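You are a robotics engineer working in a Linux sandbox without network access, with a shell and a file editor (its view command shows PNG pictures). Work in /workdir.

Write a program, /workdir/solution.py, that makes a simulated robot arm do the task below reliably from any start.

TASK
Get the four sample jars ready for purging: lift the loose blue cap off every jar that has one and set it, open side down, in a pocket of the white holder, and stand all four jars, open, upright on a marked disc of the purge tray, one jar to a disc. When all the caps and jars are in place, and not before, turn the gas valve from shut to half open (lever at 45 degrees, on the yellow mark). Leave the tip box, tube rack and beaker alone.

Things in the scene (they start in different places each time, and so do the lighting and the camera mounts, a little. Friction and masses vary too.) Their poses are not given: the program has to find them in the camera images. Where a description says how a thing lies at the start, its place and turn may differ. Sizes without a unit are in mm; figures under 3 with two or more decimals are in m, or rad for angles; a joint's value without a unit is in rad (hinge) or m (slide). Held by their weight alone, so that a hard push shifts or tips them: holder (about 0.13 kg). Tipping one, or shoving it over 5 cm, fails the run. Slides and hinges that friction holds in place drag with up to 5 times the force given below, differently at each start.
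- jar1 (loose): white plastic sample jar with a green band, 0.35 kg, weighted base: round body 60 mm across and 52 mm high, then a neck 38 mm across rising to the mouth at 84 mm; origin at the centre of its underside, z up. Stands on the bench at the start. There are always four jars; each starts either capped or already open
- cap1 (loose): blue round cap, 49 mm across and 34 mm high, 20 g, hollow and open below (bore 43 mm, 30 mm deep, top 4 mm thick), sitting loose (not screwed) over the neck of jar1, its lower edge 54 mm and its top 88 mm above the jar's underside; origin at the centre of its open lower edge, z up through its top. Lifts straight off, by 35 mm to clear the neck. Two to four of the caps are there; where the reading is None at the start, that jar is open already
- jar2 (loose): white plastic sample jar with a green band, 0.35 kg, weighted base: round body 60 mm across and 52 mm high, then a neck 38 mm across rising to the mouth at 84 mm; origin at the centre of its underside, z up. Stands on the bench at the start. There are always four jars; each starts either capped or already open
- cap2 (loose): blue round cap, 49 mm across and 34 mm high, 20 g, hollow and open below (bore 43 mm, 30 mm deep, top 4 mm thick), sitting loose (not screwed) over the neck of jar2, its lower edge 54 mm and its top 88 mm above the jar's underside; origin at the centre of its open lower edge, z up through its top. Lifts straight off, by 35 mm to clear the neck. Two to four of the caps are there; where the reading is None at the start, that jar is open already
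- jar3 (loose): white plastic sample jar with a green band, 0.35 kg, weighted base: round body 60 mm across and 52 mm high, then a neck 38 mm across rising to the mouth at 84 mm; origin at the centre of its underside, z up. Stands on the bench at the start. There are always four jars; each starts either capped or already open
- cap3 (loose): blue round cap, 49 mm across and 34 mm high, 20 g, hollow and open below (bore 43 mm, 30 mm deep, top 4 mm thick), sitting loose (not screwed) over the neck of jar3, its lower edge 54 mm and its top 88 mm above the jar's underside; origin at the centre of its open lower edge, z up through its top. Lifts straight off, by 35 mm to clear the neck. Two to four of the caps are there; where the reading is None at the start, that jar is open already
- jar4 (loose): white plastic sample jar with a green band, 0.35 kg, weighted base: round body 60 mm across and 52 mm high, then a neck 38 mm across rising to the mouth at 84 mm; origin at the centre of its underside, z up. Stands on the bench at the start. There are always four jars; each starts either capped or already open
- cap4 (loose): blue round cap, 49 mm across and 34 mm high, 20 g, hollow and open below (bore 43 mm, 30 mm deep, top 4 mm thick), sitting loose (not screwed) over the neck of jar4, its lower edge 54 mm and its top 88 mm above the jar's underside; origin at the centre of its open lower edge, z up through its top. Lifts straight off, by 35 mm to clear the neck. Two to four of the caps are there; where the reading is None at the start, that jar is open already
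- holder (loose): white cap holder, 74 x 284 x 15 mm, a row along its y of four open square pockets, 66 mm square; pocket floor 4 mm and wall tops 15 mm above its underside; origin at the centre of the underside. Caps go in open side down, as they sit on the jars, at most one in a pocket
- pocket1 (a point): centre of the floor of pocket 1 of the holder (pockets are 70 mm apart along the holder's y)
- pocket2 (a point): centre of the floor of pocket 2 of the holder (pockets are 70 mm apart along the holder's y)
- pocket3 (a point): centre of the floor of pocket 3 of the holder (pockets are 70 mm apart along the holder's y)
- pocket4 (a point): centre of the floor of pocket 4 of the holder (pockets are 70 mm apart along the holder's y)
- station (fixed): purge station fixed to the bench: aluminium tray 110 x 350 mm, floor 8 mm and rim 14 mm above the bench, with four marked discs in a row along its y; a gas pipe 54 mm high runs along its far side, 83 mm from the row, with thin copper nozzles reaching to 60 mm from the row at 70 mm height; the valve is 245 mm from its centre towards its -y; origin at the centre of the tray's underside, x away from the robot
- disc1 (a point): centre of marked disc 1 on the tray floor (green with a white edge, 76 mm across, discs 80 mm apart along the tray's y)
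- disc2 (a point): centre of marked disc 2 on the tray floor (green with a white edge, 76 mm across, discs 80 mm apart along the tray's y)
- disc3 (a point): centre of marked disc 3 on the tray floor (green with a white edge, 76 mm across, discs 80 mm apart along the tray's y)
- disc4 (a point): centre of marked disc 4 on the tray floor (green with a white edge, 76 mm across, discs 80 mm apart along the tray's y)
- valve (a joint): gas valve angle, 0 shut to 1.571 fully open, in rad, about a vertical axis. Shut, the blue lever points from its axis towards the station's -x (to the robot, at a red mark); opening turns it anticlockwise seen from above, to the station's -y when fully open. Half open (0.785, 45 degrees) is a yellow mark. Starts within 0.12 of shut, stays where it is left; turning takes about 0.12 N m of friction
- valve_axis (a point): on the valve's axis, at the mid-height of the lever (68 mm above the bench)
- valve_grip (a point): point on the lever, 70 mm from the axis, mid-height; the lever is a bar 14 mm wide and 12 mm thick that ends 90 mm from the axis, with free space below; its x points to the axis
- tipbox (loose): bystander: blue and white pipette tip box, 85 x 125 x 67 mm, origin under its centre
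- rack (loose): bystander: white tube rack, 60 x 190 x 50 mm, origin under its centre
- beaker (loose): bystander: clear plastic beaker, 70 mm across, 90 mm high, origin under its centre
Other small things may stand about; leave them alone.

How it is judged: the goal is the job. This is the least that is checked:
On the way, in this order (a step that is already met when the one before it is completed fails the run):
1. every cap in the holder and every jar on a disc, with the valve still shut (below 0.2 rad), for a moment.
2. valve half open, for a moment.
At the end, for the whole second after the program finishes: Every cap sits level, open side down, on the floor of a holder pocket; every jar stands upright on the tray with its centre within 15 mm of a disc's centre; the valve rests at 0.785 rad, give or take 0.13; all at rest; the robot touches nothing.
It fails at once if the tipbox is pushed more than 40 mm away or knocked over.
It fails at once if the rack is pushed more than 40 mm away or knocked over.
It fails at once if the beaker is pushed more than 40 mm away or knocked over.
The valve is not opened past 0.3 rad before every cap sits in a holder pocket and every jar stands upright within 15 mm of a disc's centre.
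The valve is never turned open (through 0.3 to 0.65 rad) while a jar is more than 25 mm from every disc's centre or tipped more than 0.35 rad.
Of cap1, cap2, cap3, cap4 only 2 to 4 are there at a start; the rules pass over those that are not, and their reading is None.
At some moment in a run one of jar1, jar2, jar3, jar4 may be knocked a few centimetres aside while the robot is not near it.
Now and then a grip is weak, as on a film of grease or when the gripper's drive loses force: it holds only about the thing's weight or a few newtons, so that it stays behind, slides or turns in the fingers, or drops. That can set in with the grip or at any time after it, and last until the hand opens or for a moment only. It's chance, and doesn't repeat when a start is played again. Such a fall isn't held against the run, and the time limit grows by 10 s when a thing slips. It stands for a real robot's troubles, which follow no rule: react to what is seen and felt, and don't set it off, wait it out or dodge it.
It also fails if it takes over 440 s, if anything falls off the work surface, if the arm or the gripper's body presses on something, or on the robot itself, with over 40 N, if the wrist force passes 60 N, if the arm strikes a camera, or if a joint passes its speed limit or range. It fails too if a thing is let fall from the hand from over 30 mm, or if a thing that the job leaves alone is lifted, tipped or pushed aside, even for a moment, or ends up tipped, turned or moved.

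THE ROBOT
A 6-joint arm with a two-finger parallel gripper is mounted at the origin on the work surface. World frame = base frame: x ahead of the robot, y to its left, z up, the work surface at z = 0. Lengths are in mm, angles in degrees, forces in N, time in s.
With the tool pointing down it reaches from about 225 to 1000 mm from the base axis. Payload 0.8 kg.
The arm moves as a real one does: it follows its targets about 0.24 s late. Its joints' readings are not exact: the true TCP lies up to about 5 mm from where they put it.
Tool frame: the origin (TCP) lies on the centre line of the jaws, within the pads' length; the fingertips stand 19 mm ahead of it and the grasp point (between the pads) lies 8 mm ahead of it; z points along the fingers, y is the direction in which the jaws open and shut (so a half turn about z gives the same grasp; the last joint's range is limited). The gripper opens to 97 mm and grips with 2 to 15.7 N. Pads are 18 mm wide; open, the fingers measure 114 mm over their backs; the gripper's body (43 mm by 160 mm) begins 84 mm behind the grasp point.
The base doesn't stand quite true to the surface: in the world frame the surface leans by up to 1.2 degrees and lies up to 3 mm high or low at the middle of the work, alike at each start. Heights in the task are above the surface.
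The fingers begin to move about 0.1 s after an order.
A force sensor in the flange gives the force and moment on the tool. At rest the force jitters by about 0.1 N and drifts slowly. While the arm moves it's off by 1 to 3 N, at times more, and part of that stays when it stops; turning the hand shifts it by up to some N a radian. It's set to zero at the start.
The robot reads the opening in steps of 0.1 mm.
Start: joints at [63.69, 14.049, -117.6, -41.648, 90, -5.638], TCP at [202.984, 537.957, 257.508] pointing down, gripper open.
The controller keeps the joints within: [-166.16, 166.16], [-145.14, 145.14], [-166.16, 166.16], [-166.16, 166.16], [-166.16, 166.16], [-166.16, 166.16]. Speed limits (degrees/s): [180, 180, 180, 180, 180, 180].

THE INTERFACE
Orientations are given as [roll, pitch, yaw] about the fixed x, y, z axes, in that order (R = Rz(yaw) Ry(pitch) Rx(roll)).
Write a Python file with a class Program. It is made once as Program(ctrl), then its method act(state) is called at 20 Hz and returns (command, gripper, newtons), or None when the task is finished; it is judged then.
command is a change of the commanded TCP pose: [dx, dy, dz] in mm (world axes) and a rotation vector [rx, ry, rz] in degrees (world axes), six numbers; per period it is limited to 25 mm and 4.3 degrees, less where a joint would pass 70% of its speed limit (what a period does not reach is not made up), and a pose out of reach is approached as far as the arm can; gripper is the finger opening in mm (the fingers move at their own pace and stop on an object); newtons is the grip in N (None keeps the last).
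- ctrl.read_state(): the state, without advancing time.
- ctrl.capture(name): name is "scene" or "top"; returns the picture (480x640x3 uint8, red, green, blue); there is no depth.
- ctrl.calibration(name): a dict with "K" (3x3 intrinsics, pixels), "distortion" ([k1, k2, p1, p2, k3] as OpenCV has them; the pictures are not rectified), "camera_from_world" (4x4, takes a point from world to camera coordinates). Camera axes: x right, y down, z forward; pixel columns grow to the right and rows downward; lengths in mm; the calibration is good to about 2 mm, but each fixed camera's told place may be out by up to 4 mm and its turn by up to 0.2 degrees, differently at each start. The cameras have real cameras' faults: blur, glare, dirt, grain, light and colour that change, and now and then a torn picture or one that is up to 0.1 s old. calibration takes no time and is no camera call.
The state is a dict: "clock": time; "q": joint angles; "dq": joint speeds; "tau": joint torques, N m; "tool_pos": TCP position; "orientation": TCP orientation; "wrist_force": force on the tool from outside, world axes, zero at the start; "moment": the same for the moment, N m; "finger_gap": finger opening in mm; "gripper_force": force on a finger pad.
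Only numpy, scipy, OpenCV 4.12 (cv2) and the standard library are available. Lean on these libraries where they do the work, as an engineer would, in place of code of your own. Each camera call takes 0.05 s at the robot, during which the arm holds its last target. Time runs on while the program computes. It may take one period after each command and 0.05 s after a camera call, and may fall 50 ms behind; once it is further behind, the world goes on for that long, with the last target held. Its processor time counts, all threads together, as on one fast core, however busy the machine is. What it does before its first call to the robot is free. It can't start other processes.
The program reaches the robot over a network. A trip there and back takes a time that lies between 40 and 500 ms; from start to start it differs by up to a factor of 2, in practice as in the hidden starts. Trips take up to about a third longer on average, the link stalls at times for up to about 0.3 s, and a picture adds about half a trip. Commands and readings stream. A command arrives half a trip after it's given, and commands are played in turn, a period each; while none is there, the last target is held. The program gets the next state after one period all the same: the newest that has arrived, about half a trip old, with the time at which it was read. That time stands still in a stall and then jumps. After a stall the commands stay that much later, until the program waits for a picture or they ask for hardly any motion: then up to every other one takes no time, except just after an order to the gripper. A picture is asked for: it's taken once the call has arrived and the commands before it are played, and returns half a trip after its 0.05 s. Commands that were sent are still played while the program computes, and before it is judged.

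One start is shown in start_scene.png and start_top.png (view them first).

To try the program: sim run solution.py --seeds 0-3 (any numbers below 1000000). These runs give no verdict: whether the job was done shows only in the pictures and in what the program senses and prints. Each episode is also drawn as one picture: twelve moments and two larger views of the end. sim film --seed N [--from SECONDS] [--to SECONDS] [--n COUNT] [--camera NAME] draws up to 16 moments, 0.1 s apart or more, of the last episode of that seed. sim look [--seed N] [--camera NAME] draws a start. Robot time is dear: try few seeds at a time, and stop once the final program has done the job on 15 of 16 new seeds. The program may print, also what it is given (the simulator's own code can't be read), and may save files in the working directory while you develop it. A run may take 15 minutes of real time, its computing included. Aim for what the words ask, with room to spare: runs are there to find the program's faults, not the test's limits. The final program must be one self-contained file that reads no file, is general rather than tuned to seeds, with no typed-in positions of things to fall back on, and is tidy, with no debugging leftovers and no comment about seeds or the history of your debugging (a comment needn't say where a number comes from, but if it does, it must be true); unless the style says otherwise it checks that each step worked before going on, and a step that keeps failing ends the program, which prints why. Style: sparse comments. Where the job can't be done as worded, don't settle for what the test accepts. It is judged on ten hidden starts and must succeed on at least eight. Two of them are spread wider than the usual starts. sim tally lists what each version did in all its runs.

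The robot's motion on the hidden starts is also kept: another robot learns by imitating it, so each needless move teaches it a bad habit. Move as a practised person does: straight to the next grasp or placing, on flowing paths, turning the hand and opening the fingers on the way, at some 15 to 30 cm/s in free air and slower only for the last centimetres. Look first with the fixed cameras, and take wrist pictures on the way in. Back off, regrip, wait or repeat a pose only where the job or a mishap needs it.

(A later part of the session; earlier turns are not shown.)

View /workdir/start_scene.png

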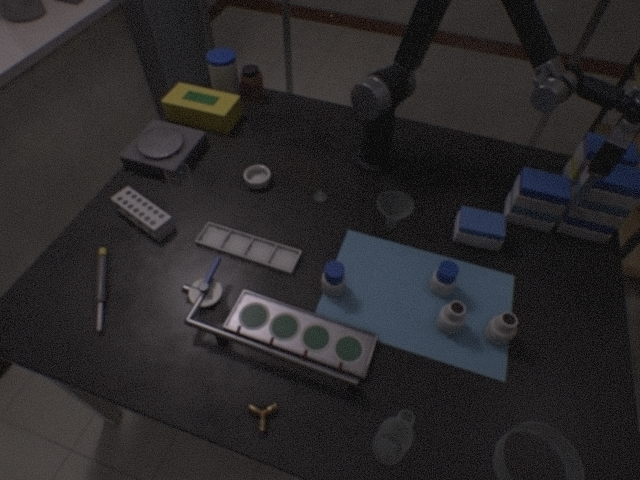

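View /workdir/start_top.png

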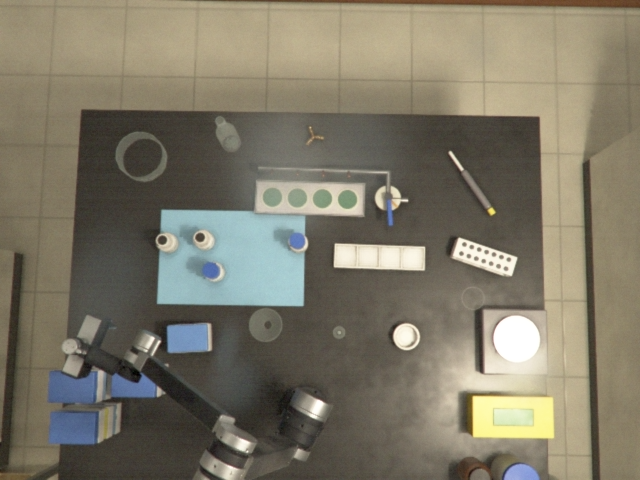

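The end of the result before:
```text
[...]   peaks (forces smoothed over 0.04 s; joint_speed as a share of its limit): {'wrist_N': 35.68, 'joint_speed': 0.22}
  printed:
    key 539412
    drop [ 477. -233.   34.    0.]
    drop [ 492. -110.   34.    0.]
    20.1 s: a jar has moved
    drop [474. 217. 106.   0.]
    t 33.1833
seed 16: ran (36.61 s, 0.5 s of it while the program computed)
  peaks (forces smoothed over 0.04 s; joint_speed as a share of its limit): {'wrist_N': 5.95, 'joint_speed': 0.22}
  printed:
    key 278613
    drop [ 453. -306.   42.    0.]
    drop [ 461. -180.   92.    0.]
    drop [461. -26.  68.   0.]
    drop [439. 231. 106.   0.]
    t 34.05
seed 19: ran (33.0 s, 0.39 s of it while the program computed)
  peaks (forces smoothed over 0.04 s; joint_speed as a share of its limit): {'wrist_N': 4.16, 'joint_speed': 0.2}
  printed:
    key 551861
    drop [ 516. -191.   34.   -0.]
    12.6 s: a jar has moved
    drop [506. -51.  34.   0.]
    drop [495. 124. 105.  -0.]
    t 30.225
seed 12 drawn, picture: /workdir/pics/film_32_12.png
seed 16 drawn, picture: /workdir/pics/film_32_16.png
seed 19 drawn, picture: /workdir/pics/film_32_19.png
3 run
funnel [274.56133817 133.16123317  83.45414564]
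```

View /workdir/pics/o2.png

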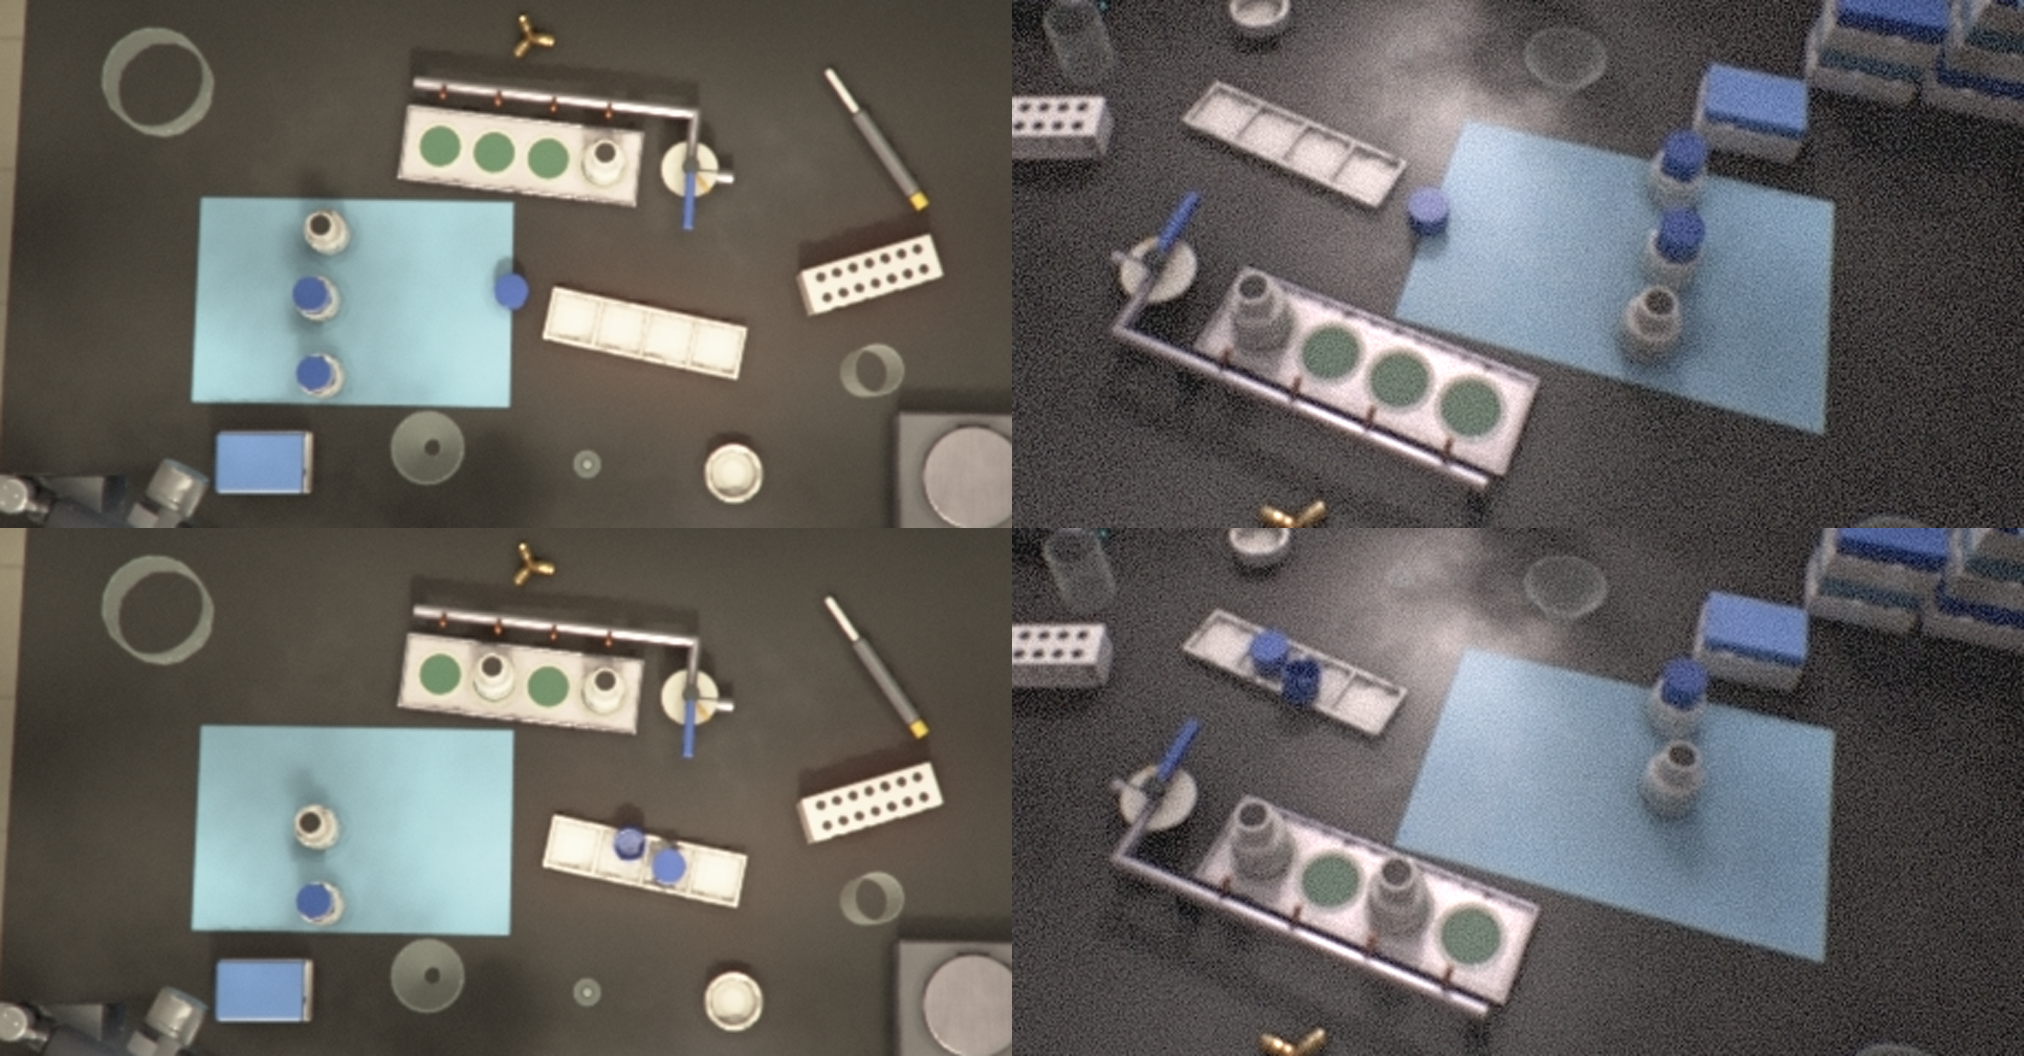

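```bash
cd /workdir; python3 - <<'E'
import cv2
from lg import *
rows=[]
for k in (539412,278613,551861):
    P=[r for r in load(k) if r[0]=='pic'];o=[]
    for r in P[-1],P[-2]:
        c=r[2][180:370,190:530] if r[1]=='scene' else r[2][150:340,130:470]
        c=np.clip(c*(250/np.percentile(c,99.7)),0,255).astype(np.uint8);o.append(cv2.resize(c,None,fx=3,fy=3,interpolation=cv2.INTER_CUBIC))
    rows.append(np.hstack(o))
cv2.imwrite('pics/o.png',np.vstack(rows)[...,::-1])
R=load(539412);S=[r for r in R if r[0]=='st'];i=np.argmax([np.linalg.norm(r[1]['wrist_force']) for r in S]);print(S[i][1]['clock'])
import os;os.system('python3 lg.py 539412 %f %f'%(S[i][1]['clock']-1.3,S[i][1]['clock']+.6))
E
```

View /workdir/pics/o.png

```text
8.61 [ 474.5 -257.5   62.     0. ] [465.9 -55.6  66.7  -0.1] [-0.6  1.5 -0.8] 41 48.8 7.0
8.66 [ 473.3 -267.6   62.     0. ] [468.1 -69.1  66.5  -0.1] [-0.6  1.4 -0.1] 41 48.8 7.0
8.70 [ 472.1 -276.1   61.8    0. ] [469.8 -80.3  66.5  -0.1] [0.3 1.8 0.2] 41 48.8 7.0
8.75 [ 471.  -282.9   61.2    0. ] [471.7 -94.   66.4  -0.1] [ 0.6  2.7 -0.6] 41 48.8 7.0
8.80 [ 470.2 -288.    59.9    0. ] [ 473.4 -107.6   66.4   -0.1] [ 0.4  1.7 -0.2] 41 48.8 7.0
8.85 [ 469.6 -291.6   57.6    0. ] [ 475.  -121.4   66.4   -0.1] [ 0.   2.  -0.6] 41 48.8 7.0
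8.90 [ 469.2 -293.7   54.6    0. ] [ 476.2 -135.2   66.4   -0.1] [-0.3  1.6  0.3] 41 48.8 7.0
8.96 [ 469.  -294.8   51.7    0. ] [ 477.4 -151.3   66.4   -0.1] [-0.3  0.6 -0.4] 41 48.8 7.0
9.01 [ 468.9 -295.3   49.6    0. ] [ 478.2 -165.2   66.4   -0.1] [-0.3  0.8 -0.5] 41 48.8 7.0
9.06 [ 468.9 -295.5   48.4    0. ] [ 478.7 -179.    66.5   -0.1] [1.1 2.8 0.7] 41 48.8 7.0
9.11 [ 468.9 -295.5   47.5    0. ] [ 478.8 -192.9   66.5   -0.1] [ 0.1  1.6 -0.4] 41 49.8 0.0
9.15 [ 468.9 -295.6   46.7    0. ] [ 478.8 -204.4   66.6   -0.1] [ 0.4  1.2 -1.2] 41 50.2 0.0
9.15 [ 468.9 -295.7   45.8    0. ] [ 478.8 -204.4   66.6   -0.1] [ 0.4  1.2 -1.2] 41 50.2 0.0
9.19 [ 468.9 -295.7   45.     0. ] [ 478.5 -215.6   66.6   -0.1] [-0.2  1.5  0. ] 41 50.3 0.0
9.24 [ 468.9 -295.7   44.1    0. ] [ 477.9 -228.7   66.7   -0.1] [0.1 1.5 0. ] 41 49.4 0.0
9.34 [ 468.9 -295.8   47.1    0. ] [ 476.  -252.1   66.7   -0.2] [-0.1  1.9 -0. ] 41 42.3 0.0
9.38 [ 468.9 -295.8   52.1    0. ] [ 475.1 -260.5   66.6   -0.2] [ 0.   1.5 -0.7] 41 41.6 0.0
9.43 [ 468.8 -295.8   58.1    0. ] [ 474.1 -269.2   66.2   -0.2] [-0.6  1.1  0.2] 41 41.2 0.0
9.48 [ 468.8 -295.8   64.1    0. ] [ 473.2 -276.5   65.    -0.2] [0.3 1.8 0.8] 41 41.0 0.0
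9.56 [ 468.8 -295.8   69.1    0. ] [ 471.8 -284.4   61.4   -0.2] [0.6 1.7 0.6] 41 41.0 0.0
9.61 [ 468.8 -295.8   72.1    0. ] [ 470.7 -287.7   58.2   -0.2] [0.3 2.7 3.3] 41 41.0 1.8
9.62 [ 468.8 -295.8   73.1    0. ] [ 470.7 -288.2   57.7   -0.1] [-0.4  2.5  7.4] 41 41.0 4.0
9.67 [ 468.9 -295.5   73.2    0. ] [ 471.6 -291.5   56.5   -0.1] [-1.3  3.3 15.1] 41 41.0 7.5
9.72 [ 469.  -294.5   73.3    0. ] [ 472.9 -293.3   55.9   -0. ] [-3.7  6.6 25.9] 41 41.0 12.9
9.77 [ 469.3 -292.1   73.5    0. ] [ 473.9 -294.8   55.6    0. ] [-4.5  7.5 29.2] 41 41.0 14.6
9.82 [ 469.8 -288.2   73.8    0. ] [ 474.6 -295.8   55.4    0.1] [-5.3  8.3 32.3] 41 41.0 16.2
9.89 [ 470.5 -282.7   74.4    0. ] [ 475.5 -296.9   54.9    0.1] [-5.8  8.3 35.3] 41 41.0 17.8
9.94 [ 471.3 -275.6   75.     0. ] [ 473.5 -297.    52.4    0. ] [-2.7  2.7 -0.8] 41 41.0 0.0
9.99 [ 472.4 -266.9   75.8    0. ] [ 472.5 -296.9   50.4   -0. ] [-0.   2.4 -0.7] 41 41.0 0.0
10.04 [ 473.7 -256.7   76.8    0. ] [ 471.8 -296.7   49.8   -0. ] [0.7 0.8 0.6] 41 41.0 0.0
10.10 [ 475.1 -244.9   77.9    0. ] [ 470.4 -296.1   49.5   -0.1] [ 0.2  1.8 -1.2] 41 41.0 0.0
10.15 [ 476.7 -232.    79.1    0. ] [ 469.8 -295.8   51.8   -0.1] [-0.2  2.  -0.5] 75 41.0 0.0
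10.20 [ 478.4 -218.4   80.4    0. ] [ 469.8 -295.9   56.1   -0. ] [-0.   1.5 -0.5] 75 41.0 0.0
10.25 [ 480.  -204.7   81.6    0. ] [ 470.  -296.1   60.8   -0. ] [ 0.2  1.7 -0.2] 75 41.0 0.0
10.30 [ 481.7 -191.    82.9    0. ] [ 470.2 -296.3   65.1   -0. ] [0.8 1.5 0.1] 75 41.0 0.0
10.33 [ 483.4 -177.3   84.2    0. ] [ 470.3 -296.4   67.3   -0. ] [0.6 1.5 0.1] 75 41.0 0.0
10.38 [ 485.1 -163.6   85.5    0. ] [ 470.4 -296.5   69.8   -0. ] [0.2 1.4 0.8] 75 41.0 0.0
10.43 [ 486.8 -149.9   86.8    0. ] [ 470.5 -296.6   71.6   -0. ] [0.3 1.5 0.2] 75 41.0 0.0
10.48 [ 488.5 -136.2   88.     0. ] [ 470.2 -296.    72.7   -0.2] [-0.4  1.   0.1] 75 41.0 0.0
9.8917
```

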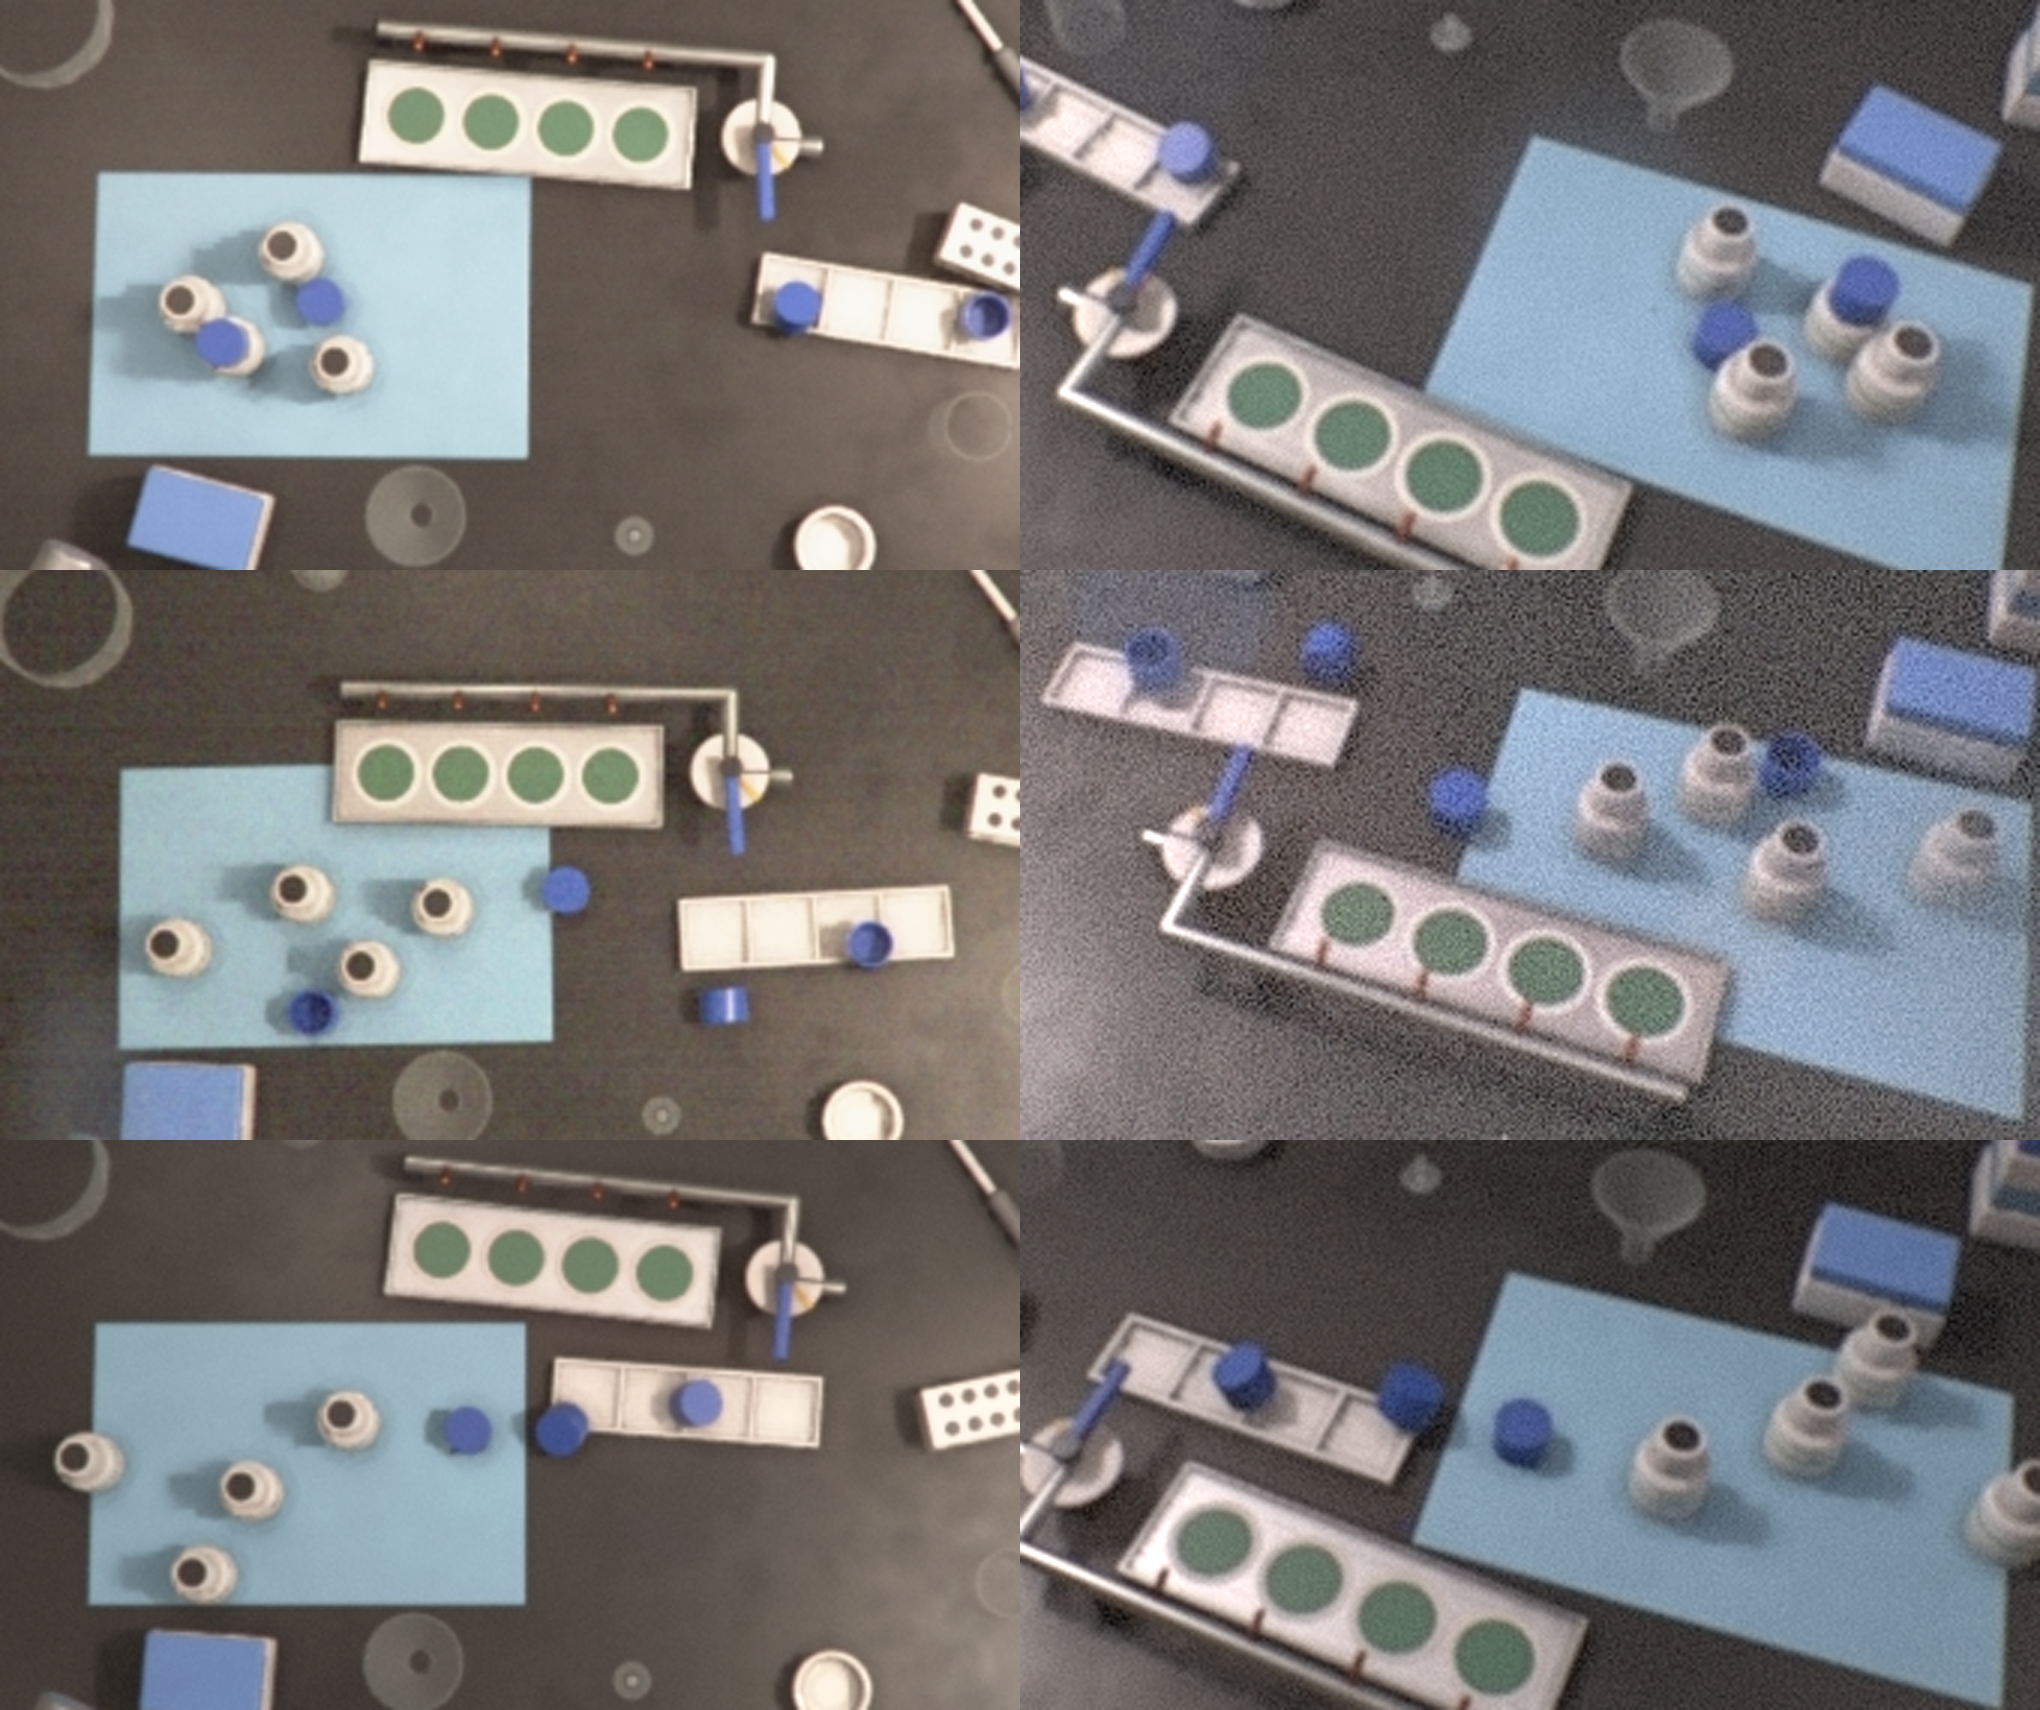

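```bash
cd /workdir; sed -i 's/lift=30, carry=34/lift=30, carry=52/' solution.py; cp -r logs logs_drop; cat > t5.py <<'E'
import glob
from lg import *
from solution import *
np.set_printoptions(precision=2)
ROUND=Outline("blue",*circles(24.5,20),34,3,4,4)
LY=Outline("blue",*rectangle(17,24.5,(-11,-4,4,11),(-18,-11,-4,4,11,18)),34,15,4,4,True)
def show(V,img,n,tag):
    top=V;poses=grid(np.arange(*WORK_X,4.0),np.arange(*WORK_Y,4.0),[0])
    sc=top.score(CAP,poses)
    im=cv2.remap(img.astype(np.float32),*V.camera.maps,cv2.INTER_LINEAR)
    for _ in range(n):
        p=poses[np.argmax(sc)];s0=sc.max();sc[distance(poses,p)<35]=-1
        a,pa=top.find(ROUND,around(p,6,2));b,pb=top.find(LY,around(p,6,2,np.radians(np.arange(0,180,10))))
        rings=np.array([cv2.remap(im,np.float32(V.camera.project(np.c_[pa[:2]+r*unit(np.arange(24)*np.pi/12),np.full(24,34)]))[None],None,cv2.INTER_LINEAR)[0] for r in (4,10,14,17.5,22)])
        B=rings[...,2];L=rings.mean(2)
        print(tag,pa[:2].round(),'%.2f round %.2f lying %.2f'%(s0,a,b),'B',(np.median(B,1)/B[:2].mean()),'q',np.percentile(B[3],25)/np.percentile(B[:4],85),'cv %.3f'%(B[:4].std()/B[:4].mean()))
for k in (539412,278613,551861,428156,303299,305453,515456):
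    R=load(k)
    for r in R:
        if r[0]=='pic' and r[1]=='top' and r[4] is not None:
            b=bench(R,r);show(View(b.cameras[0],r[2]),r[2],b.cap_count,f"{k} {r[3]['clock']:.0f}")
E
python3 t5.py
```

```text
539412 35 [ 476. -274.] 0.90 round 0.67 lying 0.59 B [1.   1.   0.99 0.96 0.84] q 0.8493176 cv 0.064
539412 35 [441. 328.] 0.88 round 0.67 lying 0.55 B [1.   1.   0.99 0.97 0.91] q 0.9596833 cv 0.014
539412 35 [484. 224.] 0.86 round 0.61 lying 0.53 B [1.   1.   0.99 0.97 0.9 ] q 0.95720273 cv 0.019
539412 35 [ 468. -474.] 0.83 round 0.59 lying 0.46 B [0.9  0.99 0.99 1.15 1.55] q 0.70010394 cv 0.274
278613 35 [479.  -9.] 0.91 round 0.75 lying 0.55 B [1.   1.   1.   0.98 0.87] q 0.9632568 cv 0.017
278613 35 [358. 260.] 0.87 round 0.65 lying 0.55 B [0.98 1.03 0.99 0.99 1.18] q 0.74136406 cv 0.152
278613 35 [ 411. -325.] 0.83 round 0.60 lying 0.51 B [1.   0.97 0.89 0.86 1.11] q 0.66122997 cv 0.193
278613 35 [ 353. -171.] 0.82 round 0.57 lying 0.62 B [0.98 0.97 0.88 0.78 0.55] q 0.62682927 cv 0.160
551861 32 [500. -30.] 0.90 round 0.66 lying 0.47 B [1.   1.   1.   0.98 0.91] q 0.96310145 cv 0.022
551861 32 [502.  66.] 0.85 round 0.61 lying 0.51 B [1.   1.   1.   0.98 0.94] q 0.9666602 cv 0.012
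551861 32 [ 529. -176.] 0.81 round 0.53 lying 0.47 B [1.   1.   0.99 0.96 0.9 ] q 0.87828714 cv 0.045
428156 13 [366. 289.] 0.84 round 0.60 lying 0.51 B [0.99 1.   1.   0.99 0.97] q 0.9515984 cv 0.015
428156 13 [582. 286.] 0.83 round 0.60 lying 0.48 B [1.   1.   1.   0.97 0.94] q 0.94700646 cv 0.017
428156 13 [479. 297.] 0.83 round 0.60 lying 0.48 B [1.   1.   0.99 0.98 0.95] q 0.94790024 cv 0.019
428156 33 [486.   6.] 0.87 round 0.66 lying 0.48 B [1.   1.   1.   0.97 0.88] q 0.92875034 cv 0.026
428156 33 [365. 289.] 0.84 round 0.60 lying 0.51 B [1.   1.   1.   0.98 0.98] q 0.9614924 cv 0.014
428156 33 [479. 297.] 0.83 round 0.59 lying 0.48 B [1.   1.   1.   0.97 0.96] q 0.953173 cv 0.018
428156 66 [ 419. -219.] 0.85 round 0.63 lying 0.54 B [1.   1.   0.99 0.96 0.91] q 0.94498175 cv 0.020
428156 66 [365. 289.] 0.84 round 0.60 lying 0.51 B [1.   1.   1.   0.99 0.97] q 0.96076953 cv 0.014
428156 66 [ 453. -164.] 0.70 round 0.50 lying 0.40 B [1.01 1.01 0.95 0.78 0.61] q 0.72224003 cv 0.119
428156 107 [447. -81.] 0.88 round 0.67 lying 0.53 B [1.   1.   1.   0.96 0.9 ] q 0.9491197 cv 0.017
428156 107 [ 436. -155.] 0.85 round 0.60 lying 0.52 B [1.05 1.07 0.96 0.93 1.03] q 0.6174274 cv 0.182
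428156 107 [ 420. -218.] 0.75 round 0.40 lying 0.54 B [1.03 1.02 1.   0.96 0.78] q 0.58290446 cv 0.222
303299 75 [ 512. -330.] 0.89 round 0.69 lying 0.56 B [1.   1.   1.   0.98 0.91] q 0.94278634 cv 0.021
303299 75 [ 521. -260.] 0.59 round 0.29 lying 0.48 B [1.04 1.04 1.05 1.01 0.89] q 0.85871845 cv 0.119
303299 75 [ 536. -120.] 0.43 round 0.33 lying 0.38 B [0.94 0.91 1.02 1.33 1.5 ] q 0.6033031 cv 0.288
303299 75 [ 239. -323.] 0.09 round 0.05 lying 0.04 B [1.   1.   0.99 0.99 0.98] q 0.9601152 cv 0.014
305453 76 [449.   6.] 0.82 round 0.62 lying 0.48 B [1.   1.   1.   0.97 0.91] q 0.96722144 cv 0.012
305453 76 [431. -62.] 0.79 round 0.58 lying 0.46 B [1.   1.   1.   0.98 0.92] q 0.9628079 cv 0.013
305453 76 [ 416. -131.] 0.67 round 0.47 lying 0.36 B [1.   1.   1.   0.97 0.93] q 0.96602887 cv 0.012
305453 76 [ 400. -200.] 0.54 round 0.35 lying 0.29 B [1.   1.   1.   0.97 0.91] q 0.94752824 cv 0.017
515456 67 [ 486. -147.] 0.90 round 0.70 lying 0.60 B [1.   1.   0.99 0.96 0.9 ] q 0.9232194 cv 0.026
515456 67 [485. -76.] 0.76 round 0.54 lying 0.43 B [1.   1.   0.99 0.98 0.92] q 0.95891464 cv 0.014
515456 67 [486.  -6.] 0.70 round 0.44 lying 0.42 B [1.   1.   0.99 0.97 0.91] q 0.9565148 cv 0.017
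```

```bash
cd /workdir; cat > ed.py <<'E'
s=open('solution.py').read()
def rep(a,b):
    global s
    assert s.count(a)==1,a
    s=s.replace(a,b)
def between(a,b,new):
    global s
    i=s.index(a);j=s.index(b,i);s=s[:i]+new+s[j:]
rep('MOUTH = Outline','CAP_ON_END = replace(CAP, inside=4, outside=4)\nCAP_ON_SIDE = Outline("blue", *rectangle(17, 24.5, (-11, -4, 4, 11), np.linspace(-18, 18, 6)), 34, 15, 4, 4, True)\nMOUTH = Outline')
rep('''        grey = (r + g + b) / 3
''','''        self.blue, grey = b, (r + g + b) / 3
''')
rep('''        return self.score(shape, pose)[0], pose

''','''        return self.score(shape, pose)[0], pose

    def attitude(self, xy, base):
        """Seen from above: how many quarter turns a cap is from upright, and its axis if it is on its side."""
        as_disc, centre = self.find(CAP_ON_END.raised(base), around(xy, 6, 2))
        as_box, box = self.find(CAP_ON_SIDE.raised(base), around(xy, 6, 2, np.radians(np.arange(0, 180, 10))))
        face = np.vstack([circles(radius, 24, [centre[:2]])[0] for radius in (4, 10, 14, 17.5)])
        pixels = self.camera.project(np.float32(np.c_[face, np.full(len(face), base + CAP.top)]))
        shades = cv2.remap(self.blue, pixels[None], None, cv2.INTER_LINEAR)
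        uneven = shades.std() > 0.09 * shades.mean()
        if as_box - as_disc > (-0.03 if uneven else 0.02):
            return 1, box[2]
        return (2 if uneven else 0), None

''')
between('def triangulate','@dataclass(eq=False)\nclass Jar','''def triangulate(views, shape, poses, count, lifts):
    """Rows of (top score, scene score, xy, height of the underside) for things with this outline, best first."""
    top, scene = views
    guess = shape.raised(lifts.mean())
    scores = top.score(guess, poses)
    found = []
    for _ in range(count):
        best = poses[np.argmax(scores)]
        scores[distance(poses, best) < 35] = -1
        score, pose = top.find(guess, best[None])
        pixel = top.camera.project(np.r_[pose[:2], guess.top])
        places = np.array([top.camera.locate(pixel, shape.top + lift) for lift in lifts])
        fits = np.array([scene.score(shape.raised(lift), np.r_[xy, 0])[0] for xy, lift in zip(places, lifts)])
        good = fits > fits.max() - 0.05 if fits.max() > SEEN else np.abs(lifts) < 3
        found.append((score, fits.max(), places[good].mean(0), lifts[good].mean()))
    return sorted(found, key=lambda row: -row[0] - row[1])


''')
rep('''    lean: float = None  # the direction in which it may be leaning
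''','''    lean: float = None  # the direction in which it may be leaning
    bias: np.ndarray = 0.0  # where it is, less where the scene camera alone puts it
''')
rep('''    loose: bool = False
    checked: bool = False
''','''    loose: bool = False
    checked: bool = False
    turns: int = 0  # quarter turns from upright
    axis: float = None  # the direction of its axis, if it lies on its side
''')
rep('self.tip_box = self.area = None','self.tip_box = self.area = self.first_scene = None')
rep('''        self.jars = [Jar(Sighting.near(views, s.shape, s.pose, 6).pose[:2], s.shape is not MOUTH) for s in found]
''','''        found = [Sighting.near(views, s.shape, s.pose, 6) for s in found]
        self.jars = [Jar(s.pose[:2], s.shape is not MOUTH, bias=np.clip(s.pose - s.poses[1], -4, 4)[:2]) for s in found]
        self.first_scene = views[1]
''')
between('        blue = triangulate','    def add_pairs','''        blue = triangulate(views, CAP, poses, self.cap_count + 2, np.arange(-6.0, 96, 2))[:self.cap_count]
        if any(above + aside < 2.5 * SEEN for above, aside, _, _ in blue):
            return "every cap"

        jars, caps = [], []
        for _, _, xy, base in blue:
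            if abs(base - self.floor(xy) - CAP_SEAT) < 9:
                jars.append(Jar(xy, True, self.floor(xy)))
                continue
            caps.append(self.judge_cap(views[0], xy, base))
            beneath = min(self.jars, key=lambda jar: distance(jar.xy, xy))
            if base > CAP_SEAT and distance(beneath.xy, xy) < 40:
                jars.append(replace(beneath, capped=False))
        for above, aside, xy, base in triangulate(views, MOUTH, poses, 7, np.arange(-4.0, 22, 1)):
            if min(above, aside) > SEEN and above + aside > 4 * SEEN and all(distance(xy, j.xy) > 30 for j in jars):
                unmoved = any(distance(xy, jar.xy) < 6 and jar.lean is None for jar in self.jars)
                lean = None if unmoved else self.lean(xy, 60)
                jars.append(Jar(xy, False, self.floor(xy) if lean is None else max(base, 0), lean))
        if len(jars) < 4:
            return "four upright jars"
        self.jars, self.caps = jars[:4], caps
        return None

    def judge_cap(self, top, xy, base):
        """A cap counts as placed only if the hand set it there; one that fell may be resting on a wall."""
        known = next((cap for cap in self.caps if not cap.loose and distance(cap.xy, xy) < 12), None)
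        offset = np.abs(self.off_pocket(xy)).max()
        if known and known.checked and offset < 9:
            return known
        turns, axis = top.attitude(xy, base)
        if known and not turns and offset < 5.5:
            return Cap(xy, checked=True)
        lean = self.lean(xy, 28)
        if lean is None and base < 22:
            base = self.floor(xy)
        else:
            base = max(base - (7.5 if turns == 1 else 0), POCKET_FLOOR)
        return Cap(xy, base, lean, loose=True, turns=turns, axis=axis)

''')
between('    def follow(self','    def check(self','''    def follow(self, view, jar):
        """Look for a jar where it should be, then nearby, and take note of where it is."""
        bias = jar.bias if jar.capped else 0
        score, pose = view.find(jar.shape, around(jar.xy, 8, 2))
        shift = distance(pose[:2] + bias, jar.xy)
        if score > SEEN and shift < 10:
            if jar.lean is None and (shift > 4 or not jar.capped):
                jar.xy = pose[:2] + bias
            return Seen.AS_BELIEVED

        poses = around(jar.xy, 132, 4)
        poses = poses[distance(poses[:, None], [j.xy for j in self.jars if j is not jar]).min(1) > 52]
        for cap in self.caps:
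            lookalike = view.camera.locate(view.camera.project(np.r_[cap.xy, cap.base + CAP.top]), jar.shape.top)
            poses = poses[distance(poses, lookalike) > 20]
        novelty = view.score(jar.shape, poses) - np.maximum(self.first_scene.score(jar.shape, poses), 0)
        score, pose = view.find(jar.shape, poses[[np.argmax(novelty)]])
        if novelty.max() < SEEN or score < 1.75 * SEEN:
            return Seen.MISSING
        jar.base, jar.lean = self.floor(pose[:2]), None
        jar.xy = view.find(jar.shape, around(pose, 8, 2))[1][:2] + bias
        return Seen.MOVED

''')
rep('''            if not cap.checked and (cap in''','''            if not (cap.checked or cap.loose) and (cap in''')
rep("np.abs(self.off_pocket(pose[:2])).max() < 7","np.abs(self.off_pocket(pose[:2])).max() < 8.5")
rep("c.base + CAP.top) for c in self.caps","c.base + (49 if c.turns == 1 else CAP.top)) for c in self.caps")
rep('''        return np.array(rows)

''','''        return np.array(rows)

    def clear_spot(self, cap):
        """A place on the bare bench with room for the hand to lean over to either side, or None."""
        spots = grid(np.arange(*WORK_X, 15.0), np.arange(*WORK_Y, 15.0))
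        depth = -(spots @ self.area[:, :2].T + self.area[:, 2]).max(1)
        obstacles = self.obstacles(cap)
        half = np.where(obstacles[:, 3:] > 50, (85, 135), (50, 40))
        best, best_merit = None, -np.inf
        for xy, inside in zip(spots[depth > 0], depth[depth > 0]):
            if np.linalg.norm(xy) < 460 or self.floor(xy) or self.lean(xy, 60) is not None:
                continue
            beyond = np.abs(local(np.r_[xy, np.arctan2(xy[1], xy[0])], obstacles[:, :2])) - half
            room = (beyond.max(1) - obstacles[:, 2]).min()
            merit = min(room, 40) + min(inside, 40) - 0.1 * distance(xy, cap.xy)
            if room > 12 and merit > best_merit:
                best, best_merit = xy, merit
        return best

''')
rep('[1, 1, 1, MM_PER_RAD]','[1, 1, 1, MM_PER_RAD, MM_PER_RAD]')
rep('[np.pi, 0, pose[3]]','[np.pi, pose[4], pose[3]]')
rep("then the hand's yaw","then the hand's yaw and pitch")
rep('''        return np.r_[grasp[:2], grasp[2] - BENCH @ np.r_[grasp[:2], 1], turn.as_euler("xyz")[2]]''','''        _, pitch, yaw = turn.as_euler("xyz")
        return np.r_[grasp[:2], grasp[2] - BENCH @ np.r_[grasp[:2], 1], yaw, pitch]''')
rep('''    return pose[:3] + (0, 0, BENCH @ np.r_[pose[:2], 1] + TCP_TO_GRASP)''','''    grasp = pose[:3] + (0, 0, BENCH @ np.r_[pose[:2], 1])
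    return grasp - orientation(pose).apply([0, 0, TCP_TO_GRASP])''')
rep('arm.pose + (0, 0, 120, 0)','arm.pose + (0, 0, 120, 0, 0)')
rep('bench.station[2] + a)\n','bench.station[2] + a, 0)\n')
rep('(0, 0, 40, 0)','(0, 0, 40, 0, 0)')
rep('(0, 0, hover - LEVER_HEIGHT, 0)','(0, 0, hover - LEVER_HEIGHT, 0, 0)')
rep('np.linspace(bench.valve_angle, HALF_OPEN, 20)','np.linspace(bench.valve_angle, end, 20)')
rep('''            arc = np.array(''','''            end = HALF_OPEN + 0.015 * np.sign(HALF_OPEN - bench.valve_angle)  # the arm lags under the valve's drag
            arc = np.array(''')
rep('''        share = np.r_[0, np.linspace(0, 1, len(points) - 2), 1]
        return np.c_[points + (0, 0, lift), self.arm.pose[3] + share * (yaw - self.arm.pose[3])]''','''        share = np.r_[0, np.linspace(0, 1, len(points) - 2), 1][:, None]
        return np.c_[points + (0, 0, lift), self.arm.pose[3:] + share * ((yaw, 0) - self.arm.pose[3:])]''')
between('        jar, mishap, mishaps = None','    def free_pocket','''        setbacks, in_doubt, troubled = 0, False, False
        while True:
            if setbacks > 12:
                raise Failure("things keep going wrong")
            if in_doubt:
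                yield from self.travel(self.home[:2], self.home[2] - GRASP_TO_TIP, CAP_GRIP.width + ROOM)
                yield from self.arm.hold(0.2)
                self.survey(bench.rediscover)
            try:
                in_doubt = any(cap.loose for cap in bench.caps) and (yield from self.rescue_cap())
                if in_doubt:
                    setbacks += 1
                elif not all(map(bench.on_disc, bench.jars)):
                    yield from self.serve(self.next_jar())
                elif any(cap.loose for cap in bench.caps):
                    raise Failure("there is no room to turn a fallen cap upright")
                elif (yield from self.set_valve()):
                    print("Done: caps in the holder, jars on the discs, valve half open.")
                    return
                troubled = False
            except Mishap as mishap:
                print(f"{self.arm.state['clock']:.1f} s: {mishap}")
                setbacks, in_doubt, troubled = setbacks + 1, mishap.needs_survey or troubled, True

    def next_jar(self):
        """Jars that are askew on the tray come first, then the one begun, then the one with the easiest way."""
        bench = self.bench

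        def rank(jar):
            disc = self.free_disc(jar)
            cost = np.inf if disc is None else route(np.r_[jar.xy, 0], np.r_[disc, 0], bench.obstacles(jar), 30,
                                                     JAR_GRIP.carry, bench.area)[0]
            return disc is None, distance(bench.discs, jar.xy).min() > 68, jar is not self.begun, cost

        self.begun = min((jar for jar in bench.jars if not bench.on_disc(jar)), key=rank)
        if self.free_disc(self.begun) is None:
            raise Failure("no disc is free")
        return self.begun

    def free_disc(self, jar):
        """The disc to fill: the one the jar is at, or the farthest free one, so that later jars need not pass it."""
        bench = self.bench
        others = [thing.xy for thing in bench.jars + bench.caps if thing is not jar]
        free = bench.discs[distance(bench.discs[:, None], others).min(1) > 66]
        if not len(free):
            return None
        away = distance(free, jar.xy)
        return free[np.argmin(away) if away.min() < 50 else np.argmax(away)]

''')
between('    def effort(self','    def path(self','')
rep('        self.home = None\n','        self.home = self.begun = None\n')
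rep("free[:bench.cap_count - len(others)][-1]","free[:bench.cap_count - sum(not c.loose for c in others)][-1]")
between('        source = np.r_[jar.xy, jar.base + (CAP_SEAT','    def grasp_yaw','''        source = np.r_[jar.xy, jar.base + (CAP_SEAT if jar.capped else 0)]
        place = self.free_pocket(jar.xy) if jar.capped else self.free_disc(jar)
        if place is None:
            return
        yield from self.grasp(source, grip, jar)
        if jar.capped:
            lost = yield from self.carry(source, np.r_[place, POCKET_FLOOR], grip, bench.obstacles())
            if lost is not None:
                raise Mishap("a cap slipped", needs_survey=distance(lost, source) > 15)
            jar.capped = False
            bench.caps.append(Cap(place))
        else:
            lost = yield from self.carry(source, np.r_[place, TRAY_FLOOR], grip, bench.obstacles(jar))
            if lost is not None:
                if distance(lost, source) > 15:
                    jar.xy, jar.base, jar.lean = lost, bench.floor(lost), bench.lean(lost, 70)
                raise Mishap("a jar slipped", needs_survey=jar.lean is not None or bench.on_disc(jar))
            jar.xy, jar.base, jar.lean = place, TRAY_FLOOR, None

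    def rescue_cap(self):
        """Put a fallen cap in a pocket, or right it if there is room to. Returns whether one was handled."""
        bench = self.bench
        cap = min((cap for cap in bench.caps if cap.loose), key=lambda cap: cap.turns)
        place = bench.clear_spot(cap) if cap.turns else self.free_pocket(cap.xy, cap)
        if place is None:
            return False
        source, goal = np.r_[cap.xy, cap.base], np.r_[place, 0 if cap.turns else POCKET_FLOOR]
        yield from self.grasp(source, CAP_GRIP, cap)
        yaw = np.arctan2(place[1], place[0]) - np.pi / 2 if cap.turns else 0.0
        if (yield from self.carry(source, goal, CAP_GRIP, bench.obstacles(cap), yaw)) is not None:
            raise Mishap("a cap slipped")
        bench.caps[bench.caps.index(cap)] = Cap(place, goal[2], loose=cap.turns > 0)
        if cap.turns:
            print(f"{self.arm.state['clock']:.1f} s: turning over a fallen cap")
            yield from self.turn_cap(place, cap.turns)
        return True

    def turn_cap(self, xy, turns):
        """Turn the cap between the fingers by quarter turns: grip it leaning one way, set it down leaning the other."""
        arm = self.arm
        yaw, lean = arm.pose[3], np.pi / 4

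        def leaning(centre, pitch):
            pose = np.r_[xy, centre, yaw, pitch]
            pose[:3] -= orientation(pose).apply([0, 0, 6])
            return pose

        centres = [17.0, 24.5, 17.0][-turns - 1:]
        for before, after in zip(centres, centres[1:]):
            arm.gap = CAP_GRIP.width + ROOM
            yield from arm.move([leaning(before + 6, 0), leaning(before, -lean)], speed=200, last=(12, GENTLE))
            arm.gap = CAP_GRIP.width - 8
            yield from arm.hold(0.35)
            yield from arm.move([leaning(42, -lean), leaning(42, lean), leaning(after + 1, lean)], speed=200,
                                last=(10, CREEP))
            yield from arm.hold(0.15)
            arm.gap = CAP_GRIP.width + ROOM
            yield from arm.hold(0.25)
        yield from arm.move([leaning(70, lean), leaning(110, 0)], speed=200)

''')
rep('''        obstacles = self.bench.obstacles(thing)
        obstacles = obstacles[obstacles[:, 3] > tips - 4]''','''        if isinstance(thing, Cap) and thing.turns == 1:
            return (thing.axis + np.pi / 2) % np.pi - np.pi / 2
        obstacles = self.bench.obstacles(thing)
        obstacles = obstacles[obstacles[:, 3] > tips - 4]''')
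between('    def carry(self','        yield from arm.hold(0.1)\n        arm.gap = grip.width + (ROOM','''    def carry(self, source, goal, grip, obstacles, yaw=0.0):
        """Lift what is held, set it down at the goal and let go. Returns None, or where it was lost."""
        arm, area = self.arm, self.bench.area
        closed_by = arm.state["clock"] + 1.3
        last_held = source[:2]

        def watch():
            nonlocal last_held
            spare = arm.state["finger_gap"] - grip.width
            if abs(spare) < 3 and arm.state["gripper_force"] > 0.2:
                last_held = arm.measured[:2]
            return spare < -5 or (spare > 10 and arm.state["clock"] > closed_by)

        # The creep gives time to notice a loss before the shut fingers can press hard on the fallen thing.
        _, points = route(source, goal, obstacles, 30, grip.carry, area)
        yield from arm.move(self.path(points, grip.height, yaw), first=(grip.lift, GENTLE),
                            last=(grip.overlap, CREEP), watch=watch)
        wrong_hold = arm.alarmed
        if arm.alarmed and arm.state["finger_gap"] < grip.width:
            return last_held
        if wrong_hold:
            _, points = route(arm.pose[:3] - (0, 0, grip.height), source, obstacles, 30, grip.carry, area)
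            yield from arm.move(self.path(points, grip.height, yaw), last=(grip.overlap, CREEP))
''')
rep('ROOM if alarm else','ROOM if wrong_hold else')
rep('        if alarm:\n','        if wrong_hold:\n')
open('solution.py','w').write(s)
E
python3 ed.py; sed -i 's/k=np.array(\[1,1,1,57.3\])/k=np.array([1,1,1,57.3,57.3])/' lg.py
sed -i 's/def carry(s, source, goal, grip, obstacles)/def carry(s, source, goal, grip, obstacles, yaw=0.0)/; s/grip, obstacles); left = 6/grip, obstacles, yaw); left = 3/; s/left == 6/left == 3/; s/grip.width + 4/grip.width + 1.5/' drop.py
cat >> drop.py <<'E'
    def survey(s, find):
        super().survey(find)
        print('survey', [(c.xy.round().tolist(), round(float(c.base)), c.turns, c.loose, c.lean is not None) for c in s.bench.caps], [(j.xy.round().tolist(), round(float(j.base))) for j in s.bench.jars if j.lean is not None])
E
cat > t6.py <<'E'
from lg import *
from solution import *
import lg,pickle,time
def load2(k):
    R=[];f=open(f'logs_drop/{k}.pkl','rb')
    while True:
        try:R.append(pickle.load(f))
        except Exception: return R
for k in (539412,278613,551861):
    R=load2(k);P=[r for r in R if r[0]=='pic'];b=bench(R,P[-1])
    b.area = ConvexHull(np.vstack([[j.xy for j in b.jars], b.discs, b.pockets])).equations
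    t=time.time();print(b.rediscover((View(b.cameras[0],P[-1][2]),View(b.cameras[1],P[-2][2]))),time.time()-t,b.holder)
    for c in b.caps: print('  ',c,b.clear_spot(c))
    print([(j.xy,j.capped,j.lean) for j in b.jars])
E
python3 t6.py
```

```text
None 0.1471266746520996 [ 492.  -193.5   -0.2]
   Cap(xy=array([ 474.9, -272.1]), base=np.float64(13.0), lean=np.float64(1.3482700429498844), loose=True, checked=False, turns=0, axis=None) [545.  15.]
   Cap(xy=array([483.1, 222.7]), base=0.0, lean=None, loose=True, checked=False, turns=0, axis=None) [530.  15.]
   Cap(xy=array([ 467.3, -471.7]), base=0.0, lean=None, loose=True, checked=False, turns=2, axis=None) [545.  15.]
[(array([436.7, 317.6]), True, None), (array([416.9, 200.1]), False, None), (array([479.7, 357.3]), False, None), (array([535.2, 255. ]), False, None)]
None 0.1636512279510498 [ 431.1 -270.4    0. ]
   Cap(xy=array([477.1,  -9.1]), base=0.0, lean=None, loose=True, checked=False, turns=0, axis=None) None
   Cap(xy=array([ 352.1, -170.7]), base=0.0, lean=None, loose=True, checked=False, turns=1, axis=np.float64(0.050833333333333335)) None
   Cap(xy=array([357.3, 259.5]), base=0.0, lean=None, loose=True, checked=False, turns=2, axis=None) None
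   Cap(xy=array([ 409.7, -323.1]), base=np.float64(16.0), lean=np.float64(0.022632838687176096), loose=True, checked=False, turns=2, axis=None) None
[(array([400.4, 200.7]), False, None), (array([462.1, 120.9]), False, None), (array([481.3, 267.9]), False, None), (array([428.1, 400.1]), False, None)]
None 0.13538336753845215 [ 531.  -164.9   -0.1]
   Cap(xy=array([499.5, -30.3]), base=np.float64(9.0), lean=np.float64(-0.07795007217975859), loose=True, checked=False, turns=0, axis=None) None
   Cap(xy=array([502.1,  66.9]), base=0.0, lean=None, loose=True, checked=False, turns=0, axis=None) None
   Cap(xy=array([ 527. , -174.6]), base=np.float64(15.0), lean=np.float64(1.492846254615138), loose=True, checked=False, turns=0, axis=None) None
[(array([512.7, 191. ]), False, None), (array([470.1, 462. ]), False, None), (array([439.3, 292.9]), False, None), (array([352.4, 340.8]), False, None)]
```

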